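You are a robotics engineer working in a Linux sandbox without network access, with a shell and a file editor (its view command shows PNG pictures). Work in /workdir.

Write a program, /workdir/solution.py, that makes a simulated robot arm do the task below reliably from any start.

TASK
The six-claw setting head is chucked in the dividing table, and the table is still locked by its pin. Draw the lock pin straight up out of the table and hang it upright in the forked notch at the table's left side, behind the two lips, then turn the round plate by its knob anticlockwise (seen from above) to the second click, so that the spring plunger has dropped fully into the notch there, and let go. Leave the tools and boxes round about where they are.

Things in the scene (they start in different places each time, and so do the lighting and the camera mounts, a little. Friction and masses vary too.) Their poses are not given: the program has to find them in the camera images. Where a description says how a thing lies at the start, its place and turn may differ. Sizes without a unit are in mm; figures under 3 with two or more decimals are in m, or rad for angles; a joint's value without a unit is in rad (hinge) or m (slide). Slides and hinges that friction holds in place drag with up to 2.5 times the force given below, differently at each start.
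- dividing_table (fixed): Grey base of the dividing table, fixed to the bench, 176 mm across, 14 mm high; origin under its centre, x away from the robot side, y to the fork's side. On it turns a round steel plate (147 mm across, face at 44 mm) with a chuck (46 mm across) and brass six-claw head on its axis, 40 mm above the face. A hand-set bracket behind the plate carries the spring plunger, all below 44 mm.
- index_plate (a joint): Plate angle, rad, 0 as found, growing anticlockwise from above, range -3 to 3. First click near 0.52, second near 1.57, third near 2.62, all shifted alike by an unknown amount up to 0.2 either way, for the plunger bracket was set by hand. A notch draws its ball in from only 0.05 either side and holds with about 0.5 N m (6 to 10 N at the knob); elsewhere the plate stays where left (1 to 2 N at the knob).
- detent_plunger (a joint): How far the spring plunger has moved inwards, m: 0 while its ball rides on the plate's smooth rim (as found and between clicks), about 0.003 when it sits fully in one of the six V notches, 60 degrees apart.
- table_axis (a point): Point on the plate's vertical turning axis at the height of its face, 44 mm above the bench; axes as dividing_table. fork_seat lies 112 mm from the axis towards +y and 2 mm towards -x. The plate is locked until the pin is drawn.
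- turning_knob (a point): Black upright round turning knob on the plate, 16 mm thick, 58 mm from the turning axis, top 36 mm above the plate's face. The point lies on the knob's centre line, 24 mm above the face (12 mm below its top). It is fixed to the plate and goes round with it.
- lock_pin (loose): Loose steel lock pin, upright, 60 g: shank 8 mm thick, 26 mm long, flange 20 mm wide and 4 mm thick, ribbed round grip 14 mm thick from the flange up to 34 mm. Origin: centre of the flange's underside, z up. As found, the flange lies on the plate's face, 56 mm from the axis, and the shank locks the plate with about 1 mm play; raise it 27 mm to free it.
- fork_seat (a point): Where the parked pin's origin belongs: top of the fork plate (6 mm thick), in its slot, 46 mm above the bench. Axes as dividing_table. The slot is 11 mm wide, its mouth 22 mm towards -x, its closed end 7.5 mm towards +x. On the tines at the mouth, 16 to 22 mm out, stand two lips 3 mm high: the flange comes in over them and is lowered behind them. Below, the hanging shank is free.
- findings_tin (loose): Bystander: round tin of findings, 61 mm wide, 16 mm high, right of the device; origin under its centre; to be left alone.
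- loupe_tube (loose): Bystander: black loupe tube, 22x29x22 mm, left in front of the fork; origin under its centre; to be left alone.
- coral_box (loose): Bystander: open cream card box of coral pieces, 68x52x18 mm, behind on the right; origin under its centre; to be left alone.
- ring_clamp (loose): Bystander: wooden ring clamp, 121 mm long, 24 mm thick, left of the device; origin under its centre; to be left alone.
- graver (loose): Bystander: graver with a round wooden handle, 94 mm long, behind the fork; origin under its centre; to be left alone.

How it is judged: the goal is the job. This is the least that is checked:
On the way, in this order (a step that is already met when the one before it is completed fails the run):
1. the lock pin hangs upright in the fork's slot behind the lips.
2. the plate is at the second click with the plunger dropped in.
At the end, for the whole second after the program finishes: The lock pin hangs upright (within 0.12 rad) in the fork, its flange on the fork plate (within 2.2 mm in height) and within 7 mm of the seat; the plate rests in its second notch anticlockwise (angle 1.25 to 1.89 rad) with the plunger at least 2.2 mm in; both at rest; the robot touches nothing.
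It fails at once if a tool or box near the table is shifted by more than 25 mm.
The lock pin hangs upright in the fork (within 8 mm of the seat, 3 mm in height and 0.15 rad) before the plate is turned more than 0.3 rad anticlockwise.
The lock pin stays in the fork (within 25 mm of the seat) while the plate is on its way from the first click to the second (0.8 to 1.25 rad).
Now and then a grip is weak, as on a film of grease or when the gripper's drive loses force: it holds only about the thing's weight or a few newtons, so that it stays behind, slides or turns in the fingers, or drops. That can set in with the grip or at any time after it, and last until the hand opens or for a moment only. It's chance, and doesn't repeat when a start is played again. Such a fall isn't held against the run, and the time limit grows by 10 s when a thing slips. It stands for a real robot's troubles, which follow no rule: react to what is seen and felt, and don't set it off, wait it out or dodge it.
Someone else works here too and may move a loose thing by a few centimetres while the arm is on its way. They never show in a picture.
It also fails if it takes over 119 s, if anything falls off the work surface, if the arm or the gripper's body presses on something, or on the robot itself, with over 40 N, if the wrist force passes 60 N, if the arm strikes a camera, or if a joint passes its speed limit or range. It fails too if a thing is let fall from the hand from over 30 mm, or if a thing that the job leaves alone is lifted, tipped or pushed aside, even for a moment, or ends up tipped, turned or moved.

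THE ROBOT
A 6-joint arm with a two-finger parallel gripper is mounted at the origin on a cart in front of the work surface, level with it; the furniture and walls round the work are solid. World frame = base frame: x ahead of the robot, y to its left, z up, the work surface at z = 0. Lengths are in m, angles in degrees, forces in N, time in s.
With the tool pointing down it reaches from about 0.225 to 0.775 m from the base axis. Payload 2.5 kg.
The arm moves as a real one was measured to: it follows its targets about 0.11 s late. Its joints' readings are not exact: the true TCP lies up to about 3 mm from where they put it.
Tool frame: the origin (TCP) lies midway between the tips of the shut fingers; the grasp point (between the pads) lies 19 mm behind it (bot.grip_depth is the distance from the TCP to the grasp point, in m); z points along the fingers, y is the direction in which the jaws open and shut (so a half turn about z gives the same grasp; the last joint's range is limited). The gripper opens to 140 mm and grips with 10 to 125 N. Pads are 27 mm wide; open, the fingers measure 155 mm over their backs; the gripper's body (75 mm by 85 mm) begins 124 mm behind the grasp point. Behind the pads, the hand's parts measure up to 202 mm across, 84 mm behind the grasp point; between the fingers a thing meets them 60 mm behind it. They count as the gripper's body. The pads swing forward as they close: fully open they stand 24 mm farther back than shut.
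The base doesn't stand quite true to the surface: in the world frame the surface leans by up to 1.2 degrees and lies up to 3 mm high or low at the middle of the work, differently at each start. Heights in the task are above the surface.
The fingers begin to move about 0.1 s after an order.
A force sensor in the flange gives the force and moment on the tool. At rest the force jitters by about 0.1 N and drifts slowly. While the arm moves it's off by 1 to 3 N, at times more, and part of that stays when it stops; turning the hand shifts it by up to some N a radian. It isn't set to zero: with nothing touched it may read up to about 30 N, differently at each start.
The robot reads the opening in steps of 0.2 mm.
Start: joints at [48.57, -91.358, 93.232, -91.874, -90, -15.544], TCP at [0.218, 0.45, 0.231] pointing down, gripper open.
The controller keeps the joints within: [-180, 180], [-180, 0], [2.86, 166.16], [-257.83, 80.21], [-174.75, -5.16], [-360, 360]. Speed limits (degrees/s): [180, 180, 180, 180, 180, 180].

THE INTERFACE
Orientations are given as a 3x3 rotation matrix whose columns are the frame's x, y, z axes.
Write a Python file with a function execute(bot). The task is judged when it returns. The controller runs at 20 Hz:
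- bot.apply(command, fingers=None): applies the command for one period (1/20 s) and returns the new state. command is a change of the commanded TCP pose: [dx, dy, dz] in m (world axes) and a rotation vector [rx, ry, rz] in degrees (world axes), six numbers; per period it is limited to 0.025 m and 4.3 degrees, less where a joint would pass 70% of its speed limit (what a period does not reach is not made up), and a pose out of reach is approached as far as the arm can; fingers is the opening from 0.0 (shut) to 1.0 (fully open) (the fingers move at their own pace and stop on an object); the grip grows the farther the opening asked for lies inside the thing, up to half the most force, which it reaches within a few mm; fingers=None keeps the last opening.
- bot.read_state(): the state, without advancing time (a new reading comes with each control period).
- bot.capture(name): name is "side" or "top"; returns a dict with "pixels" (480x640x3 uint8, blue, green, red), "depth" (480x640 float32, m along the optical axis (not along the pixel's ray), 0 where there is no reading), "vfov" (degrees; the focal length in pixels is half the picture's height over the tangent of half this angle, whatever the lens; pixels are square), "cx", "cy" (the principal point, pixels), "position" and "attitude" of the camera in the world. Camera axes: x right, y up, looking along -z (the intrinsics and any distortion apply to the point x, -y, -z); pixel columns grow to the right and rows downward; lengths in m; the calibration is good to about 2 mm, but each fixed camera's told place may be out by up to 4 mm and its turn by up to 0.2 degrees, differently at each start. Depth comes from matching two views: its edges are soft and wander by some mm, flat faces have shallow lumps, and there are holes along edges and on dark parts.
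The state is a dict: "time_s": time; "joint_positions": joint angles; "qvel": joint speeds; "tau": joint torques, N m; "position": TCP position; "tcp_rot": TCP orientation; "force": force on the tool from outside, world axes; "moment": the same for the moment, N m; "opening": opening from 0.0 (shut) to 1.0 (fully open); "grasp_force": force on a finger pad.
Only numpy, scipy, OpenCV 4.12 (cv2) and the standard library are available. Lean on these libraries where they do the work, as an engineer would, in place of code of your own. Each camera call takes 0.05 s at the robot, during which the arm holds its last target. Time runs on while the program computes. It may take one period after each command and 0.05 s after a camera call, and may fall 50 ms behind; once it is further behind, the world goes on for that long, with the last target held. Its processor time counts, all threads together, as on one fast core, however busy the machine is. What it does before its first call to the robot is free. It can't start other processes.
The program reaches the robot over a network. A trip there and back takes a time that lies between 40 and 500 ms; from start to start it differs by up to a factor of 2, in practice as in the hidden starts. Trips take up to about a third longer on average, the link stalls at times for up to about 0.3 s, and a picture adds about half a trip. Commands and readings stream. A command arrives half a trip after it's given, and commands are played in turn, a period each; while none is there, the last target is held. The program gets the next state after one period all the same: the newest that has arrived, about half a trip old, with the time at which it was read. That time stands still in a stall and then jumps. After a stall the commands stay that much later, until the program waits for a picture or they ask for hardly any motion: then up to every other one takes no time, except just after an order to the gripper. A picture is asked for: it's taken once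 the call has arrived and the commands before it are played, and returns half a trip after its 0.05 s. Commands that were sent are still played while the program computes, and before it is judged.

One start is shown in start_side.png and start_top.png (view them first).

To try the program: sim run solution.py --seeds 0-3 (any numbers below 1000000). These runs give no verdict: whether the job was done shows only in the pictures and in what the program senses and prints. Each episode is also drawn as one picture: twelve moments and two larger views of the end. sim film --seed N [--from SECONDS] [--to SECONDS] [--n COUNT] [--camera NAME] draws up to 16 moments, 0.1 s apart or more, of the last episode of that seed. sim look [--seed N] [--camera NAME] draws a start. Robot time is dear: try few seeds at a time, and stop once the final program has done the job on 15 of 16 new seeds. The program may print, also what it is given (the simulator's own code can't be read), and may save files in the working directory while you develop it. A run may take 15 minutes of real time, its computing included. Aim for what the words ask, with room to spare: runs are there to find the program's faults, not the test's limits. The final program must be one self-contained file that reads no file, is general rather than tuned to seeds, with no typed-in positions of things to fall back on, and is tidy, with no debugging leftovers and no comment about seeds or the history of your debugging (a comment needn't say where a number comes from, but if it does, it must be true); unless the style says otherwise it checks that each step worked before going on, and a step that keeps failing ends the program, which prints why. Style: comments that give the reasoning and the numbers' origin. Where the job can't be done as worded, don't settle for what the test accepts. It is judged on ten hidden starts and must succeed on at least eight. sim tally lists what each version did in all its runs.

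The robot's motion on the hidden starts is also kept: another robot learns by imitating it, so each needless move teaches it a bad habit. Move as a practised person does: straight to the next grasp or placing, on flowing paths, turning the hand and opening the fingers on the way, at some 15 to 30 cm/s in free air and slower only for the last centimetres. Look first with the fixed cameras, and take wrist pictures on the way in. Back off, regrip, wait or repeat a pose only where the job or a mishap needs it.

View /workdir/start_side.png

View /workdir/start_top.png

```bash
cd /workdir; ls -la; sim --help; sim run --help; sim look --help; sim film --help; nproc; python3 -c "import matplotlib; print(1)"
```

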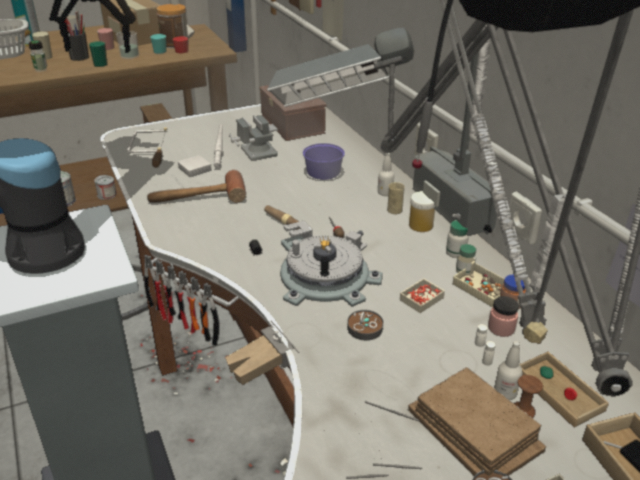

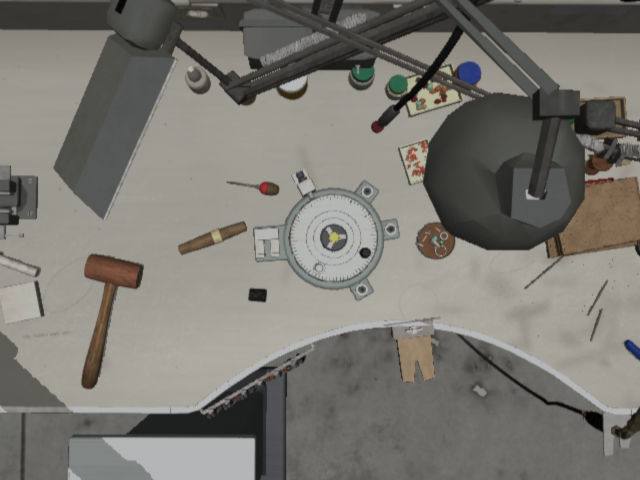

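```text
total 760
drwxr-xr-x  3 agent agent   4096 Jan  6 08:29 .
drwxr-xr-x 23 root  root    4096 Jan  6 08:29 ..
drwxr-xr-x  2 agent agent   4096 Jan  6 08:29 pics
-rw-r--r--  1 agent agent 423316 Jan  1  1970 start_side.png
-rw-r--r--  1 agent agent 339295 Jan  1  1970 start_top.png
usage: sim [-h] {run,look,film,tally} ...

positional arguments:
  {run,look,film,tally}

options:
  -h, --help            show this help message and exit
usage: sim run [-h] [--seeds SEEDS] [--film] program

positional arguments:
  program

options:
  -h, --help     show this help message and exit
  --seeds SEEDS
  --film
usage: sim look [-h] [--seed SEED] [--camera CAMERA]

options:
  -h, --help       show this help message and exit
  --seed SEED
  --camera CAMERA
usage: sim film [-h] [--seed SEED] [--from START] [--to STOP] [--n N]
                [--camera CAMERA]

options:
  -h, --help       show this help message and exit
  --seed SEED
  --from START
  --to STOP
  --n N
  --camera CAMERA
4
Traceback (most recent call last):
  File "<string>", line 1, in <module>
    import matplotlib; print(1)
    ^^^^^^^^^^^^^^^^^
ModuleNotFoundError: No module named 'matplotlib'
```

```bash
cd /workdir; mkdir -p data; cat > cap.py <<'E'
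import pickle, time, os, numpy as np
def execute(bot):
    s=bot.read_state()
    out={'s':s,'gd':bot.grip_depth}
    for n in ('top','side'):
        out[n]=[]
        for i in range(3):
            out[n].append(bot.capture(n)); print(n,bot.read_state()['time_s'])
    k=len(os.listdir('data'))
    pickle.dump(out,open(f'data/c{k}.pkl','wb'))
    print(k,s,bot.grip_depth,[a for a in dir(bot) if a[0]!='_'])
    for n in ('top','side'): print({a:b for a,b in out[n][0].items() if a not in('pixels','depth')})
E
sim run cap.py --seeds 0-5; ls data pics
```

```text
seed 0: ran (5.4 s)
  peaks (forces smoothed over 0.04 s; joint_speed as a share of its limit): {'wrist_N': 0.02, 'joint_speed': 0.0}
  printed:
    top 0.4667
    top 1.15
    top 1.8417
    side 2.5333
    side 3.2167
    side 3.8917
    2 {'time_s': 0.0, 'joint_positions': array([ 48.56917393, -91.35812043,  93.23237997, -91.87378245,
           -90.00021046, -15.5454909 ]), 'qvel': array([ 0.02465196, -0.00596818, -0.03295293, -0.04610878, -0.02389102,
           -0.01957145]), 'tau': array([-1.65843369e-02, -2.28224825e+01, -2.36737778e+01, -2.66250214e+00,
           -1.89674079e-02,  1.57675078e-02]), 'position': array([0.2182915 , 0.44983681, 0.23119296]), 'tcp_rot': array([[ 4.36571533e-01,  8.99669549e-01, -2.75596343e-06],
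           [ 8.99669549e-01, -4.36571533e-01, -8.67367365e-06],
           [-9.00661524e-06,  1.30722262e-06, -1.00000000e+00]]), 'force': array([  5.10052412,   9.27740401, -15.50610979]), 'moment': array([ 0.2155003 , -0.28647075, -0.09986128]), 'grasp_force': 0.0, 'opening': 0.9995571428571428} 0.0188 ['PlanningError', 'apply', 'capture', 'grip_depth', 'read_state']
    {'vfov': 32.821728196499265, 'cx': 322.5158579153857, 'cy': 233.96893630007327, 'position': array([ 0.4445407 , -0.27483778,  1.38552477]), 'attitude': array([[ 0.00410888,  0.99855743, -0.0535366 ],
           [-0.99994691,  0.00359689, -0.00965615],
           [-0.00944965,  0.05357344,  0.9985192 ]])}
    {'vfov': 39.37890708407457, 'cx': 319.25685464745123, 'cy': 238.72405736205027, 'position': array([ 0.01678369, -1.27436051,  0.79157899]), 'attitude': array([[ 0.89088249,  0.26652969, -0.36781832],
           [-0.45358461,  0.47871477, -0.7517268 ],
           [-0.02427745,  0.83653697,  0.54737237]])}
seed 1: ran (4.37 s)
  peaks (forces smoothed over 0.04 s; joint_speed as a share of its limit): {'wrist_N': 0.02, 'joint_speed': 0.0}
  printed:
    top 0.3667
    top 0.8583
    top 1.375
    side 1.9083
    side 2.4083
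    side 2.9167
    1 {'time_s': 0.0, 'joint_positions': array([ 48.56986148, -91.35812043,  93.23169242, -91.87378245,
           -90.00021046, -15.5441158 ]), 'qvel': array([ 0.00198215,  0.01335823, -0.0086614 , -0.04668779,  0.09472434,
            0.03356437]), 'tau': array([-4.28059814e-01, -2.20179866e+01, -2.37056353e+01, -2.69452800e+00,
            1.70056601e-02,  3.69289291e-02]), 'position': array([0.21828893, 0.44984263, 0.23119886]), 'tcp_rot': array([[ 4.36582329e-01,  8.99664310e-01,  5.18461679e-06],
           [ 8.99664310e-01, -4.36582329e-01,  3.23450542e-07],
           [ 2.55450898e-06,  4.52320189e-06, -1.00000000e+00]]), 'force': array([ 1.23629277, -9.21931057, -4.00857503]), 'moment': array([-0.09020605,  0.04328117, -0.11752439]), 'grasp_force': 0.0, 'opening': 0.9995571428571428} 0.0188 ['PlanningError', 'apply', 'capture', 'grip_depth', 'read_state']
    {'vfov': 32.821728196499265, 'cx': 322.5158579153857, 'cy': 233.96893630007327, 'position': array([ 0.46916705, -0.26934859,  1.38046669]), 'attitude': array([[-0.01925143,  0.99973566, -0.01256984],
           [-0.99977634, -0.01913908,  0.00899803],
           [ 0.00875508,  0.01274026,  0.99988051]])}
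    {'vfov': 39.37890708407457, 'cx': 319.25685464745123, 'cy': 238.72405736205027, 'position': array([ 0.04774227, -1.25938214,  0.83137559]), 'attitude': array([[ 0.89774784,  0.27602803, -0.34330357],
           [-0.43991007,  0.52112246, -0.73137576],
           [-0.02297701,  0.80761371,  0.58926408]])}
seed 2: ran (4.3 s)
  peaks (forces smoothed over 0.04 s; joint_speed as a share of its limit): {'wrist_N': 0.03, 'joint_speed': 0.0}
  printed:
    top 0.3417
    top 0.85
    top 1.3417
    side 1.8417
    side 2.3417
    side 2.85
    0 {'time_s': 0.0, 'joint_positions': array([ 48.57054903, -91.35812043,  93.23237997, -91.87378245,
           -90.00021046, -15.54342825]), 'qvel': array([-0.00450615, -0.02484481,  0.00717715,  0.04698628,  0.0368686 ,
           -0.03965207]), 'tau': array([ 8.22007159e-02, -2.31073626e+01, -2.36619106e+01, -2.65421829e+00,
           -1.35289819e-02, -2.86701826e-02]), 'position': array([0.2182807 , 0.44984205, 0.23119296]), 'tcp_rot': array([[ 4.36582329e-01,  8.99664310e-01, -2.75575526e-06],
           [ 8.99664310e-01, -4.36582329e-01, -8.67373979e-06],
           [-9.00656817e-06,  1.30754686e-06, -1.00000000e+00]]), 'force': array([ -0.38605387,  -3.20490441, -13.40669277]), 'moment': array([ 0.13478355,  0.17210714, -0.04414022]), 'grasp_force': 0.0, 'opening': 0.9995571428571428} 0.0188 ['PlanningError', 'apply', 'capture', 'grip_depth', 'read_state']
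    {'vfov': 32.821728196499265, 'cx': 322.5158579153857, 'cy': 233.96893630007327, 'position': array([ 0.42588139, -0.29693844,  1.40545428]), 'attitude': array([[-0.02908452,  0.99811133, -0.05410967],
           [-0.99941865, -0.03000067, -0.01619663],
           [-0.01778936,  0.05360714,  0.99840363]])}
    {'vfov': 39.37890708407457, 'cx': 319.25685464745123, 'cy': 238.72405736205027, 'position': array([ 0.03571243, -1.27780359,  0.80141295]), 'attitude': array([[ 0.89854838,  0.25083528, -0.36012841],
           [-0.43845091,  0.4770194 , -0.76171733],
           [-0.01927734,  0.8423385 ,  0.53860397]])}
seed 3: ran (5.05 s)
  peaks (forces smoothed over 0.04 s; joint_speed as a share of its limit): {'wrist_N': 0.03, 'joint_speed': 0.0}
  printed:
    top 0.4417
    top 1.0417
    top 1.675
    side 2.3
    side 2.925
    side 3.5583
    3 {'time_s': 0.0, 'joint_positions': array([ 48.56986148, -91.35812043,  93.23169242, -91.87378245,
           -89.99952291, -15.5441158 ]), 'qvel': array([-0.02995187,  0.02729875, -0.00157563,  0.02855339,  0.01598142,
           -0.04464555]), 'tau': array([ 5.25633139e-01, -2.33677207e+01, -2.36555451e+01, -2.60033926e+00,
            3.89877230e-02, -5.69124600e-03]), 'position': array([0.21828584, 0.44984537, 0.23119886]), 'tcp_rot': array([[ 4.36582329e-01,  8.99664310e-01, -3.81254047e-06],
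           [ 8.99664310e-01, -4.36582329e-01,  8.26392668e-06],
           [ 5.77027209e-06, -7.03789095e-06, -1.00000000e+00]]), 'force': array([4.49296391, 0.2386376 , 0.92098463]), 'moment': array([ 0.00417419, -0.061427  , -0.02415651]), 'grasp_force': 0.0, 'opening': 0.9995571428571428} 0.0188 ['PlanningError', 'apply', 'capture', 'grip_depth', 'read_state']
    {'vfov': 32.821728196499265, 'cx': 322.5158579153857, 'cy': 233.96893630007327, 'position': array([ 0.41851812, -0.28603987,  1.39794793]), 'attitude': array([[-0.01246123,  0.99829994, -0.05693807],
           [-0.99987195, -0.01301213, -0.0093149 ],
           [-0.01003994,  0.0568147 ,  0.99833426]])}
    {'vfov': 39.37890708407457, 'cx': 319.25685464745123, 'cy': 238.72405736205027, 'position': array([ 1.98526921e-04, -1.27455536e+00,  7.95843451e-01]), 'attitude': array([[ 0.90276585,  0.20555487, -0.37783729],
           [-0.42827572,  0.51108654, -0.74523181],
           [ 0.03992152,  0.83458837,  0.54942563]])}
seed 4: ran (4.47 s)
  peaks (forces smoothed over 0.04 s; joint_speed as a share of its limit): {'wrist_N': 0.02, 'joint_speed': 0.0}
  printed:
    top 0.375
    top 0.875
    top 1.4333
    side 1.9583
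    side 2.4833
    side 3.0
    5 {'time_s': 0.0, 'joint_positions': array([ 48.56986148, -91.35812043,  93.23169242, -91.8730949 ,
           -90.00021046, -15.5441158 ]), 'qvel': array([-0.01044469, -0.0018251 , -0.02327426, -0.01939066, -0.03306519,
            0.02129439]), 'tau': array([-3.00698580e-01, -2.21442327e+01, -2.37333245e+01, -2.68291752e+00,
           -4.84382797e-02, -2.17328491e-02]), 'position': array([0.2182862 , 0.44983954, 0.23119766]), 'tcp_rot': array([[ 4.36582329e-01,  8.99664310e-01, -2.75585935e-06],
           [ 8.99664310e-01, -4.36582329e-01, -8.67370672e-06],
           [-9.00658386e-06,  1.30743878e-06, -1.00000000e+00]]), 'force': array([-11.47309637,  -1.19310543,  -3.33621114]), 'moment': array([ 0.00253851,  0.35359137, -0.12529746]), 'grasp_force': 0.0, 'opening': 0.9995571428571428} 0.0188 ['PlanningError', 'apply', 'capture', 'grip_depth', 'read_state']
    {'vfov': 32.821728196499265, 'cx': 322.5158579153857, 'cy': 233.96893630007327, 'position': array([ 0.46428911, -0.26749833,  1.3808225 ]), 'attitude': array([[-0.03152557,  0.99852244, -0.04426143],
           [-0.9994435 , -0.03100982,  0.01229135],
           [ 0.01090065,  0.04462429,  0.99894437]])}
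    {'vfov': 39.37890708407457, 'cx': 319.25685464745123, 'cy': 238.72405736205027, 'position': array([ 0.03290509, -1.25540162,  0.83528456]), 'attitude': array([[ 0.89712028,  0.24545052, -0.36732716],
           [-0.44168767,  0.51589122, -0.73400834],
           [ 0.00933813,  0.82073765,  0.57122894]])}
seed 5: ran (4.34 s)
  peaks (forces smoothed over 0.04 s; joint_speed as a share of its limit): {'wrist_N': 0.02, 'joint_speed': 0.0}
  printed:
    top 0.35
    top 0.8417
    top 1.3583
    side 1.8833
    side 2.3917
    side 2.8917
    4 {'time_s': 0.0, 'joint_positions': array([ 48.56986148, -91.35812043,  93.23169242, -91.87447   ,
           -90.00021046, -15.54480335]), 'qvel': array([ 0.00273072,  0.06710288, -0.00209788, -0.04204808,  0.02388757,
           -0.03926025]), 'tau': array([-3.90255256e-02, -2.32056085e+01, -2.37100691e+01, -2.62021909e+00,
           -6.93331775e-02,  1.84842697e-02]), 'position': array([0.21829166, 0.44984573, 0.23120006]), 'tcp_rot': array([[ 4.36571533e-01,  8.99669549e-01,  1.31250929e-05],
           [ 8.99669549e-01, -4.36571533e-01,  9.32060780e-06],
           [ 1.41155089e-05,  7.73913439e-06, -1.00000000e+00]]), 'force': array([  1.90424363, -10.83249738,  -2.19717323]), 'moment': array([-0.65788624, -0.20795439,  0.44819629]), 'grasp_force': 0.0, 'opening': 0.9995571428571428} 0.0188 ['PlanningError', 'apply', 'capture', 'grip_depth', 'read_state']
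    {'vfov': 32.821728196499265, 'cx': 322.5158579153857, 'cy': 233.96893630007327, 'position': array([ 0.42240707, -0.29598396,  1.4057716 ]), 'attitude': array([[-0.01853908,  0.99794584, -0.06132212],
           [-0.99972272, -0.01939283, -0.01335653],
           [-0.01451831,  0.0610575 ,  0.99802866]])}
    {'vfov': 39.37890708407457, 'cx': 319.25685464745123, 'cy': 238.72405736205027, 'position': array([ 0.04638445, -1.28400725,  0.78961719]), 'attitude': array([[ 0.9080098 ,  0.24640796, -0.33882343],
           [-0.4181834 ,  0.48420866, -0.76854708],
           [-0.02531488,  0.83953862,  0.54270993]])}
6 run
data:
c0.pkl
c1.pkl
c2.pkl
c3.pkl
c4.pkl
c5.pkl

pics:
```

```bash
cd /workdir; cat > v.py <<'E'
import pickle,numpy as np,cv2,sys
def cloud(c):
    d=c['depth'];f=240/np.tan(np.radians(c['vfov'])/2)
    v,u=np.mgrid[:480,:640]
    P=np.stack([(u-c['cx'])/f*d,-(v-c['cy'])/f*d,-d],-1)
    return P@c['attitude'].T+c['position']
def proj(c,p):
    f=240/np.tan(np.radians(c['vfov'])/2)
    q=(np.asarray(p)-c['position'])@c['attitude']
    return np.stack([c['cx']+f*q[...,0]/-q[...,2],c['cy']-f*q[...,1]/-q[...,2]],-1)
if __name__=='__main__':
  for n in('top','side'):
    A=[];B=[]
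    for k in range(6):
        c=pickle.load(open(f'data/c{k}.pkl','rb'))[n][0]
        u,v=proj(c,[0.5,-0.27,0.03]).astype(int)
        sl=np.s_[v-90:v+90,u-100:u+100]
        A.append(cv2.resize(c['pixels'][sl],None,fx=3,fy=3,interpolation=cv2.INTER_CUBIC))
        z=cloud(c)[...,2];im=cv2.applyColorMap(np.clip((z+.01)/.1*255,0,255).astype('u1'),cv2.COLORMAP_TURBO);im[c['depth']==0]=0
        B.append(cv2.resize(im[sl],None,fx=3,fy=3,interpolation=0))
    for t,X in(('c',A),('d',B)): cv2.imwrite(f'pics/{n}_{t}.png',np.vstack([np.hstack(X[:3]),np.hstack(X[3:])]))
E
python3 v.py
```

View /workdir/pics/top_c.png

View /workdir/pics/top_d.png

View /workdir/pics/side_c.png

View /workdir/pics/side_d.png

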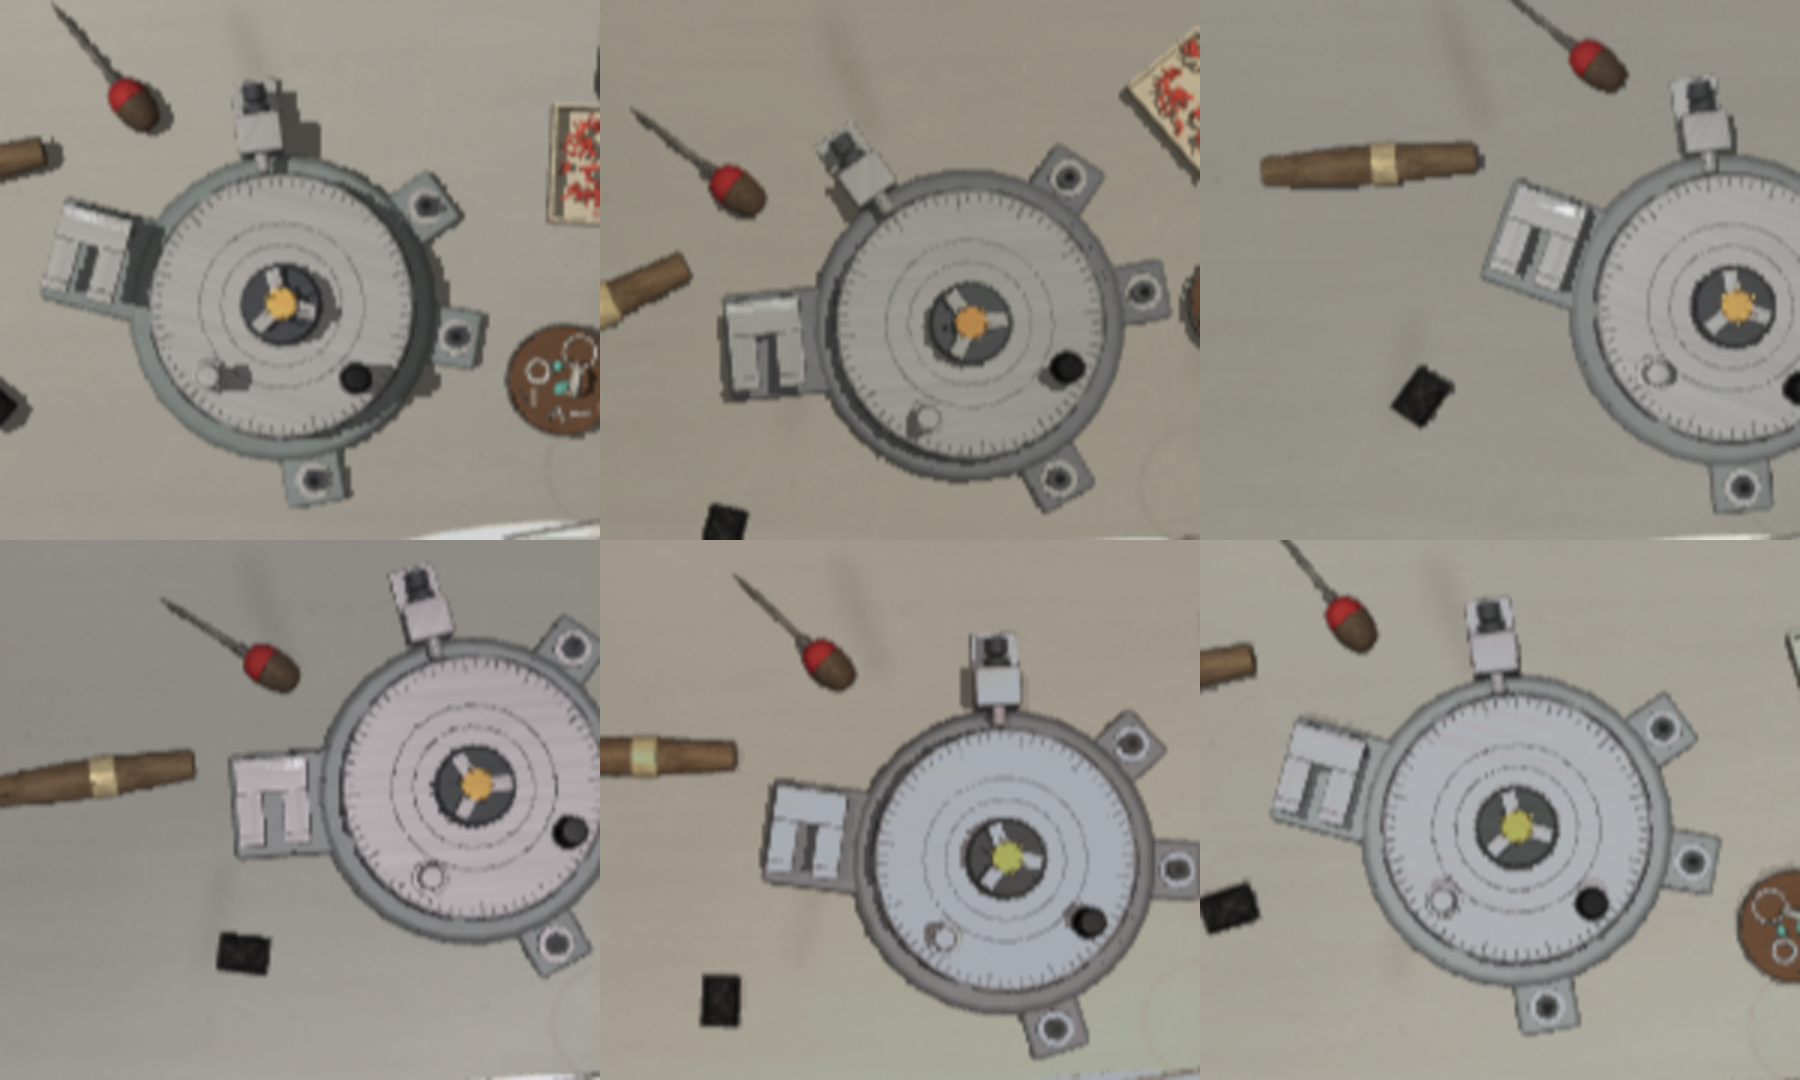

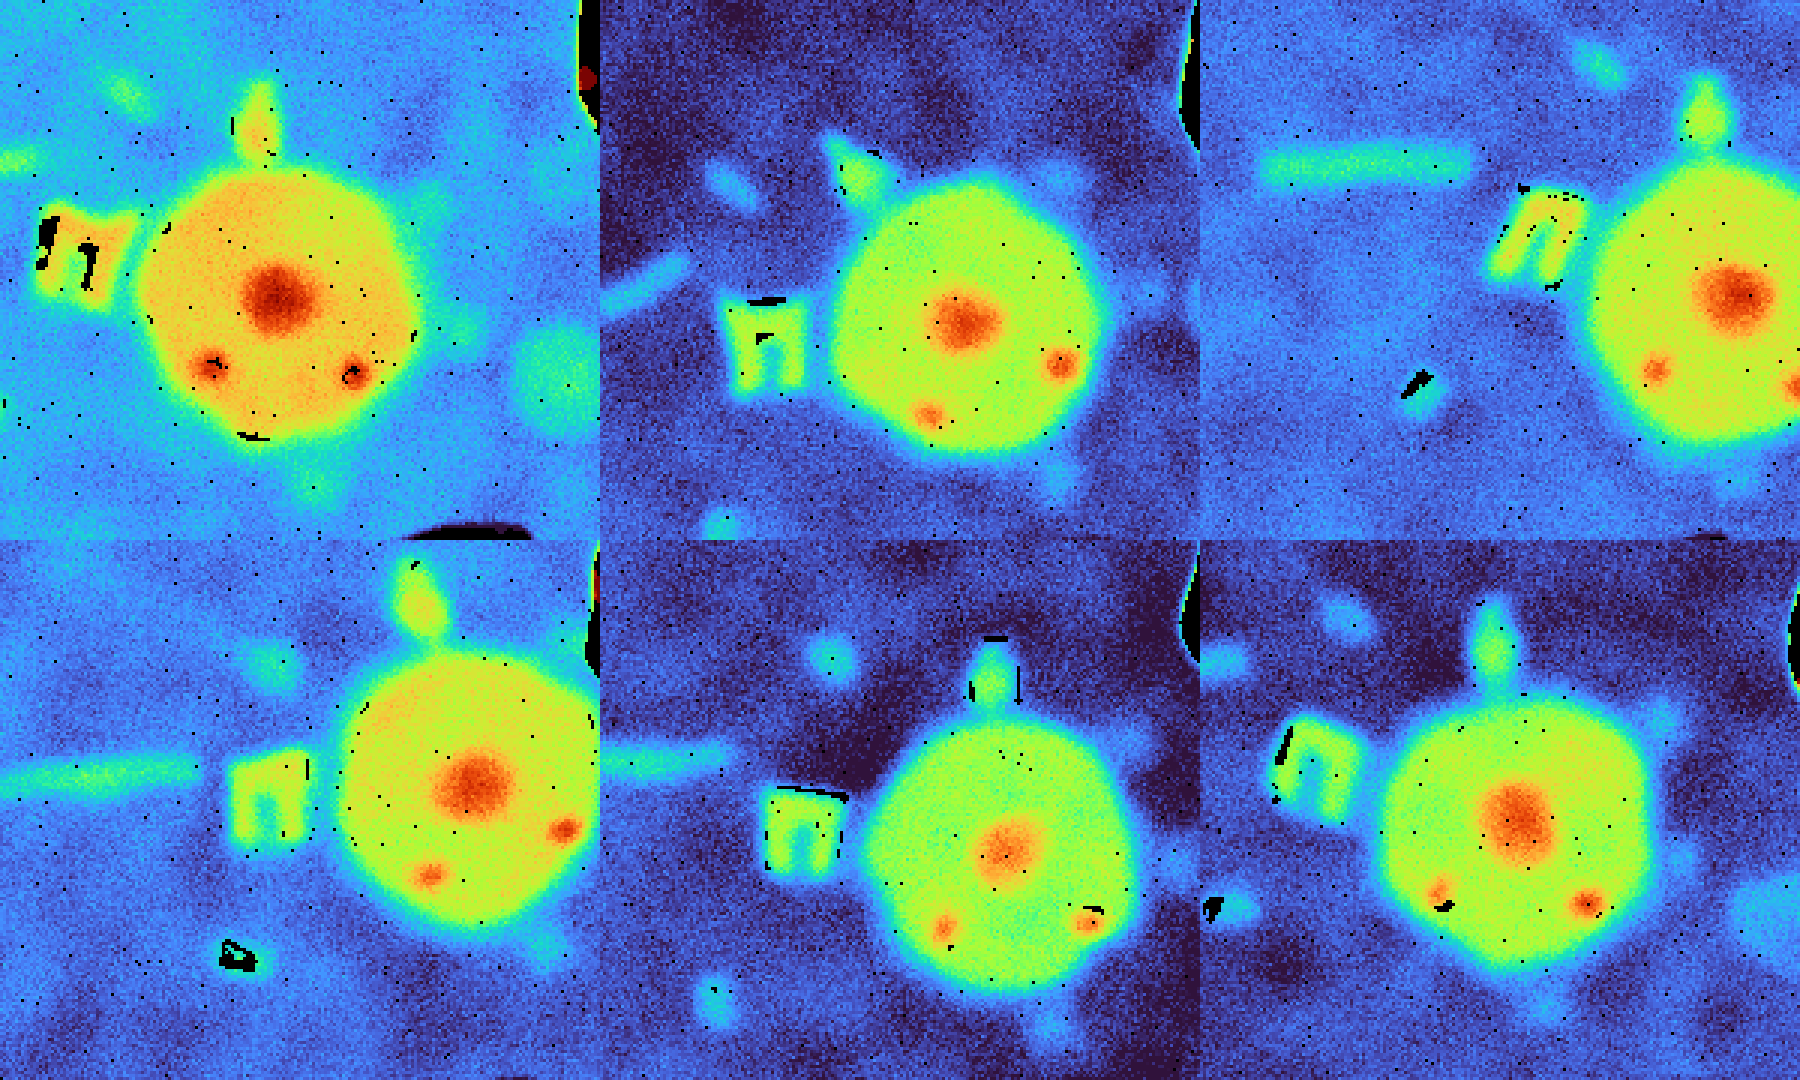

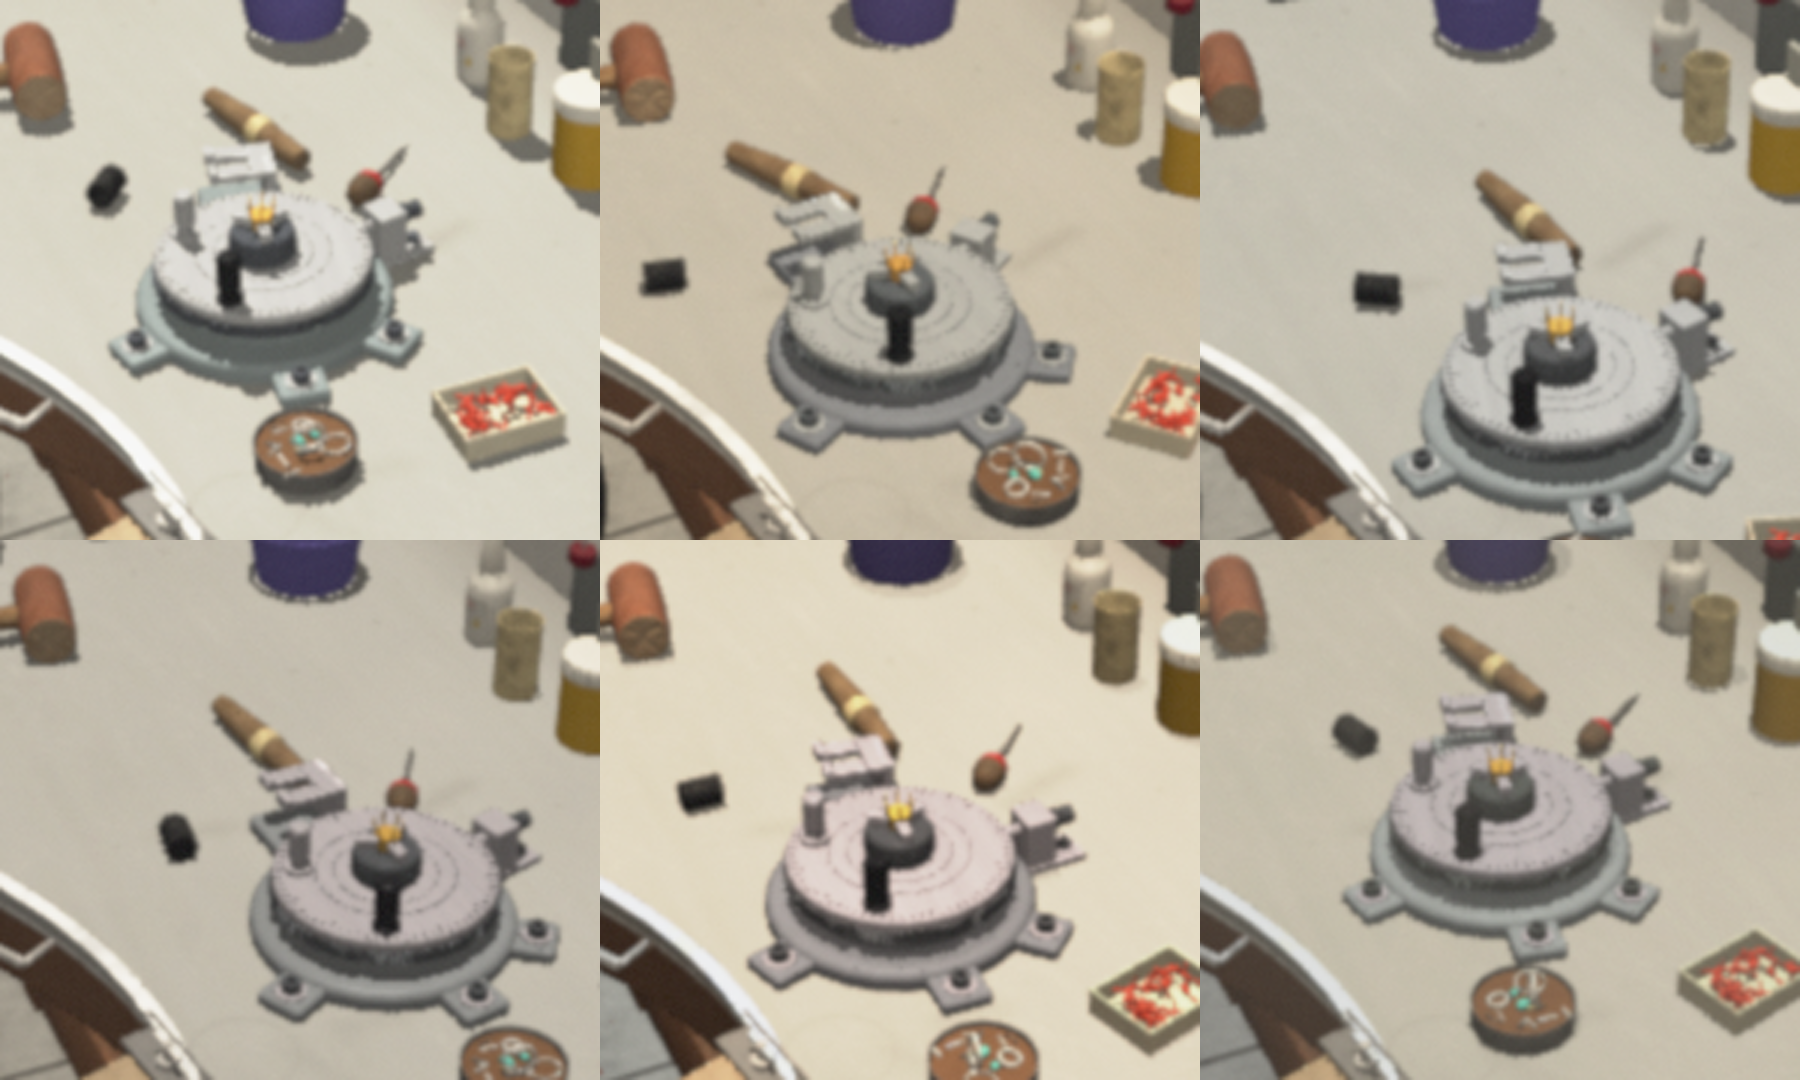

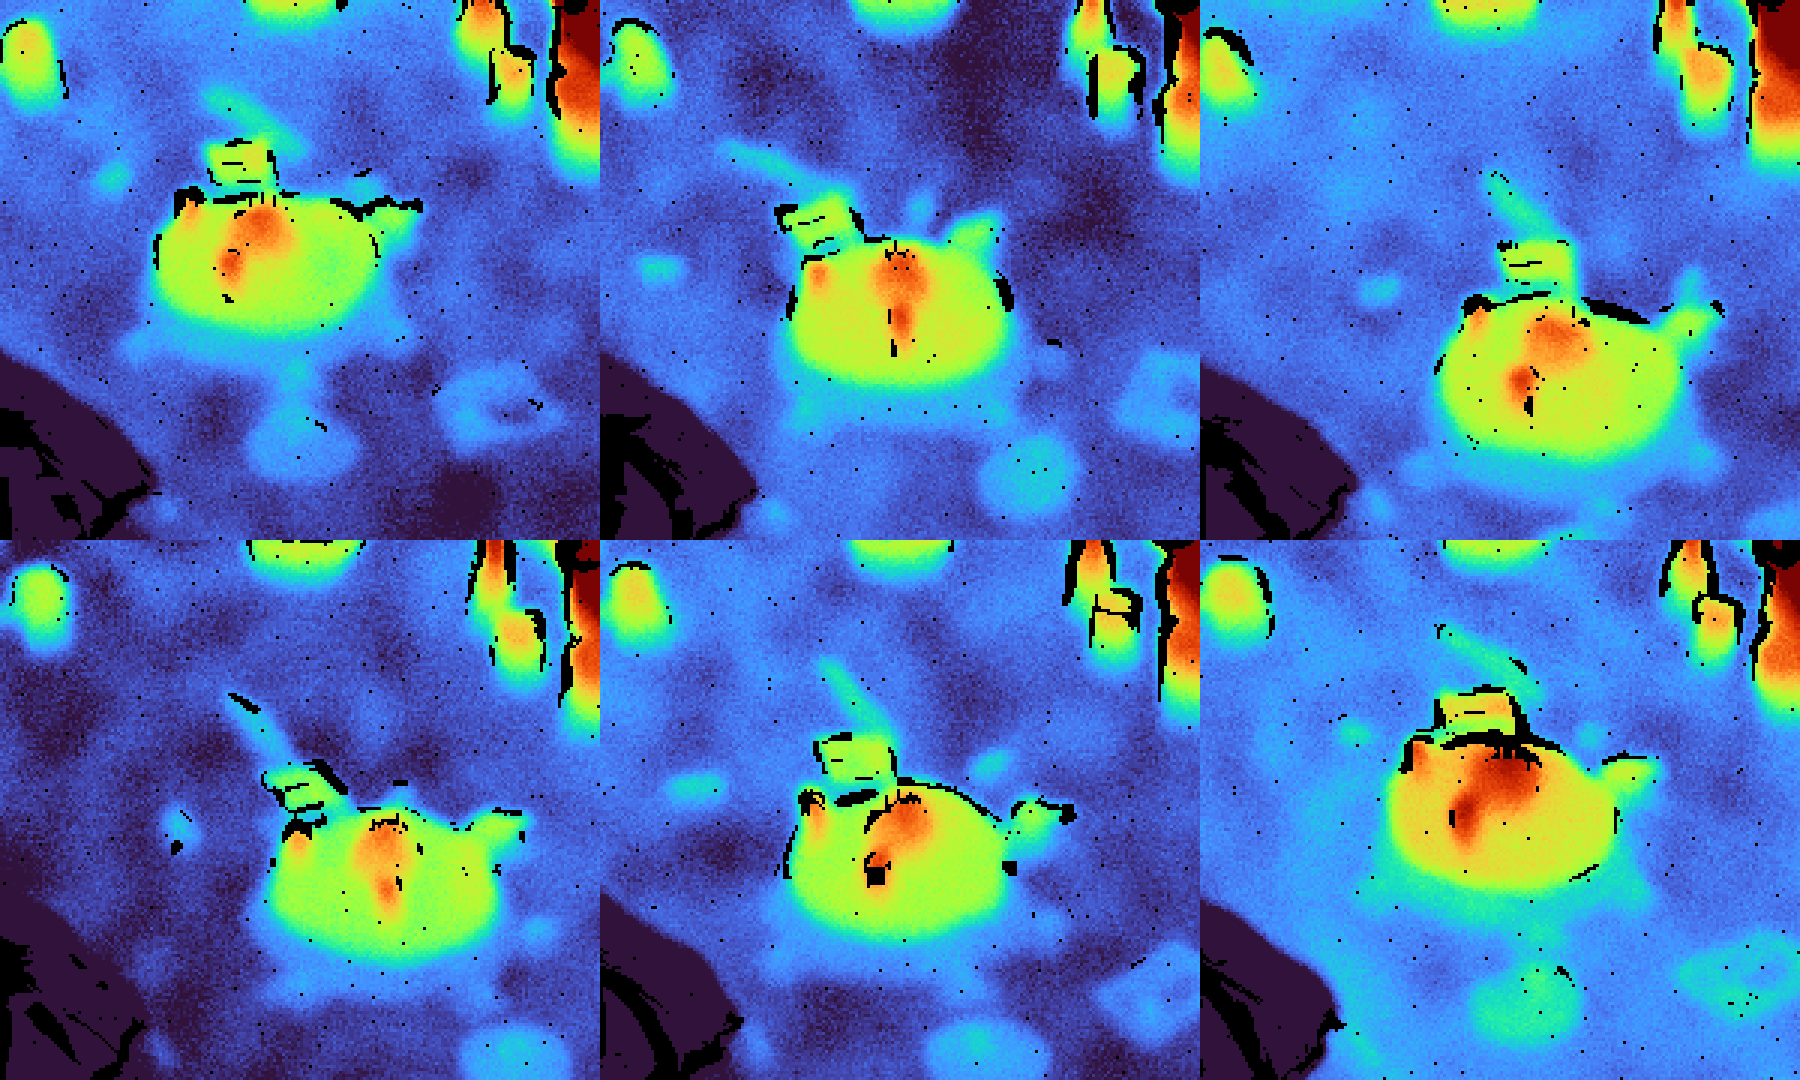

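```bash
cd /workdir; cat > g.py <<'E'
from v import *
from scipy import ndimage as ni, optimize as op
def samp(c,img,P):
    uv=proj(c,P); return ni.map_coordinates(img,[uv[...,1],uv[...,0]],order=1)
def plane(c):
    P=cloud(c)[c['depth']>0]
    P=P[(abs(P[:,2])<.025)&(P[:,0]>.3)&(P[:,0]<.75)&(abs(P[:,1]+.25)<.4)][::5]
    A=np.c_[P[:,0]-.5,P[:,1]+.27,np.ones(len(P))];m=np.ones(len(P),bool)
    for t in(.008,.005,.004,.004,.004):
        w=np.linalg.lstsq(A[m],P[m,2],rcond=None)[0];m=abs(A@w-P[:,2])<t
    return w
R=[];pol=[]
for k in range(6):
    D=pickle.load(open(f'data/c{k}.pkl','rb'));c=D['top'][0]
    for n in('top','side'):
        print(k,n,[np.round(plane(x)*[57.3,57.3,1000],2) for x in D[n][:2]])
    P=cloud(c);w=plane(c);h=P[...,2]-w[2]
    m=((h>.03)&(h<.09)).astype('f4');ker=cv2.getStructuringElement(cv2.MORPH_ELLIPSE,(89,89)).astype('f4')
    k2=cv2.getStructuringElement(cv2.MORPH_ELLIPSE,(121,121)).astype('f4')*-1;k2[16:-16,16:-16]+=2*ker
    s=cv2.filter2D(m,-1,k2);v,u=np.unravel_index(s.argmax(),s.shape)
    c0=P[v,u,:2]
    g=c['pixels'].astype('f4').mean(2);g=np.log(g+10)
    th=np.linspace(0,2*np.pi,720,endpoint=False);r=np.arange(0,.15,.0005)
    def polar(c0,z=.044,r=r,th=th):
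        return samp(c,g,np.stack([c0[0]+r[:,None]*np.cos(th),c0[1]+r[:,None]*np.sin(th),z+0*r[:,None]*th],-1))
    def cost(x):
        p=polar(c0+x/1000,r=np.arange(.028,.076,.0005),th=th[::4]).mean(1);return -(np.diff(p)**2).sum()
    x=min([np.array([a,b],float) for a in range(-6,7) for b in range(-6,7)],key=cost)
    x=op.minimize(cost,x,method='Nelder-Mead',options=dict(initial_simplex=x+np.array([[0,0],[.5,0],[0,.5]]),xatol=.01)).x;c0=c0+x/1000
    p=polar(c0,.08,np.arange(.053,.063,.001)).mean(0);p=ni.gaussian_filter1d(p,8,mode='wrap');a=th[p.argmin()]
    t=polar(c0,.044,np.arange(.067,.071,.0005)).mean(0);F=np.fft.rfft(t);n=30+abs(F[30:150]).argmax()
    print(c0,x,np.degrees(a),n,(np.degrees(np.angle(-F[n].conj())/n)-np.degrees(a))%(360/n))
    yaw=a-np.radians(240)
    X,Y=np.meshgrid(np.arange(.15,-.15,-.00033333),np.arange(.15,-.15,-.00033333),indexing='ij')
    W=np.stack([c0[0]+X*np.cos(yaw)-Y*np.sin(yaw),c0[1]+X*np.sin(yaw)+Y*np.cos(yaw),X*0+.044],-1)
    R.append(np.exp(samp(c,g,W)))
    pol.append(polar(c0).mean(1))
M=np.mean(R,0);M=np.clip((M-30)*1.5,0,255).astype('u1');cv2.imwrite('pics/mean.png',cv2.resize(M,None,fx=1.5,fy=1.5))
print(np.c_[r*1000,np.mean(pol,0)][40:190].round(2).tolist())
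# obstacles
D=pickle.load(open('data/c2.pkl','rb'));H=np.zeros((800,800),'f4')-.1
for n in('top','side'):
    P=cloud(D[n][0])[D[n][0]['depth']>0];i=((1.1-P[:,0])*500).astype(int);j=((.7-P[:,1])*500).astype(int);m=(i>=0)&(i<800)&(j>=0)&(j<800)
    np.maximum.at(H,(i[m],j[m]),P[m,2])
H=cv2.dilate(H,np.ones((2,2)));im=cv2.applyColorMap(np.clip((H+.1)/.9*255,0,255).astype('u1'),cv2.COLORMAP_TURBO)
for x in np.arange(0,1.01,.1): cv2.line(im,(0,int((1.1-x)*500)),(800,int((1.1-x)*500)),(90,90,90));cv2.putText(im,f'{x:.1f}',(0,int((1.1-x)*500)),0,.4,(255,255,255))
for y in np.arange(-.8,.7,.1): cv2.line(im,(int((.7-y)*500),0),(int((.7-y)*500),800),(90,90,90));cv2.putText(im,f'{y:.1f}',(int((.7-y)*500),600),0,.4,(255,255,255))
cv2.imwrite('pics/obs.png',im[:620])
E
python3 g.py
```

View /workdir/pics/mean.png

View /workdir/pics/obs.png

```text
0 top [array([ 0.3 ,  0.96, 10.76]), array([ 0.34,  0.89, 10.57])]
0 side [array([ 0.11,  1.05, -0.79]), array([ 0.26,  1.12, -0.73])]
[ 0.48115856 -0.25735676] [-0.65287292  0.53089625] 224.0 72 4.5664948854684155
1 top [array([-0.99, -0.03, -2.45]), array([-0.92,  0.1 , -2.6 ])]
1 side [array([-0.95,  0.09, -0.47]), array([-0.88,  0.09, -0.7 ])]
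[ 0.47137774 -0.30594301] [-0.88949066 -1.89475453] 243.50000000000003 72 1.0270917417015824
2 top [array([-0.06,  0.56,  3.47]), array([0.02, 0.56, 3.68])]
2 side [array([-0.19,  0.8 ,  2.73]), array([-0.11,  0.82,  2.31])]
[ 0.48044871 -0.39490862] [-1.15577728 -2.71287194] 218.5 72 1.9414780044677116
3 top [array([1.07, 0.13, 4.31]), array([1.19, 0.12, 4.24])]
3 side [array([ 1.33,  0.13, -3.79]), array([ 1.14,  0.19, -3.65])]
[ 0.5127385  -0.36486659] [ 0.46612895 -2.34624642] 238.0 72 0.2705832006843423
4 top [array([-0.04,  0.92, -4.08]), array([ 0.02,  0.88, -3.9 ])]
4 side [array([-0.1 ,  1.17, -0.46]), array([ 0.09,  1.12, -0.62])]
[ 0.4249255  -0.30307006] [ 2.51843027 -7.08610333] 350.0 30 7.675233783902684
5 top [array([-0.83, -0.13, -3.24]), array([-0.88, -0.14, -3.64])]
5 side [array([-0.66, -0.07,  7.51]), array([-0.72, -0.02,  7.59])]
[ 0.49122546 -0.27736981] [0.98569146 1.1872464 ] 222.0 72 1.0128397513471725
[[20.0, 4.5], [20.5, 4.48], [21.0, 4.48], [21.5, 4.51], [22.0, 4.57], [22.5, 4.66], [23.0, 4.75], [23.5, 4.85], [24.0, 4.93], [24.5, 4.99], [25.0, 5.04], [25.5, 5.07], [26.0, 5.1], [26.5, 5.11], [27.0, 5.12], [27.5, 5.12], [28.0, 5.13], [28.5, 5.13], [29.0, 5.13], [29.5, 5.13], [30.0, 5.13], [30.5, 5.12], [31.0, 5.12], [31.5, 5.1], [32.0, 5.08], [32.5, 5.06], [33.0, 5.04], [33.5, 5.03], [34.0, 5.04], [34.5, 5.06], [35.0, 5.08], [35.5, 5.1], [36.0, 5.11], [36.5, 5.12], [37.0, 5.12], [37.5, 5.13], [38.0, 5.13], [38.5, 5.13], [39.0, 5.13], [39.5, 5.13], [40.0, 5.13], [40.5, 5.13], [41.0, 5.13], [41.5, 5.12], [42.0, 5.12], [42.5, 5.12], [43.0, 5.11], [43.5, 5.1], [44.0, 5.08], [44.5, 5.06], [45.0, 5.04], [45.5, 5.03], [46.0, 5.03], [46.5, 5.04], [47.0, 5.06], [47.5, 5.08], [48.0, 5.09], [48.5, 5.1], [49.0, 5.1], [49.5, 5.09], [50.0, 5.09], [50.5, 5.08], [51.0, 5.07], [51.5, 5.07], [52.0, 5.06], [52.5, 5.06], [53.0, 5.06], [53.5, 5.06], [54.0, 5.06], [54.5, 5.06], [55.0, 5.06], [55.5, 5.06], [56.0, 5.06], [56.5, 5.07], [57.0, 5.07], [57.5, 5.07], [58.0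, 5.07], [58.5, 5.07], [59.0, 5.07], [59.5, 5.07], [60.0, 5.07], [60.5, 5.07], [61.0, 5.07], [61.5, 5.07], [62.0, 5.07], [62.5, 5.07], [63.0, 5.07], [63.5, 5.07], [64.0, 5.06], [64.5, 5.06], [65.0, 5.06], [65.5, 5.06], [66.0, 5.06], [66.5, 5.06], [67.0, 5.05], [67.5, 5.05], [68.0, 5.05], [68.5, 5.05], [69.0, 5.05], [69.5, 5.05], [70.0, 5.04], [70.5, 5.02], [71.0, 5.0], [71.5, 4.95], [72.0, 4.9], [72.5, 4.83], [73.0, 4.76], [73.5, 4.72], [74.0, 4.7], [74.5, 4.71], [75.0, 4.74], [75.5, 4.78], [76.0, 4.82], [76.5, 4.85], [77.0, 4.87], [77.5, 4.88], [78.0, 4.89], [78.5, 4.89], [79.0, 4.89], [79.5, 4.88], [80.0, 4.87], [80.5, 4.86], [81.0, 4.84], [81.5, 4.82], [82.0, 4.81], [82.5, 4.79], [83.0, 4.78], [83.5, 4.78], [84.0, 4.78], [84.5, 4.79], [85.0, 4.8], [85.5, 4.83], [86.0, 4.85], [86.5, 4.88], [87.0, 4.91], [87.5, 4.93], [88.0, 4.95], [88.5, 4.97], [89.0, 4.98], [89.5, 4.99], [90.0, 5.0], [90.5, 5.0], [91.0, 5.0], [91.5, 5.0], [92.0, 5.0], [92.5, 5.0], [93.0, 5.0], [93.5, 5.0], [94.0, 5.01], [94.5, 5.01]]
```

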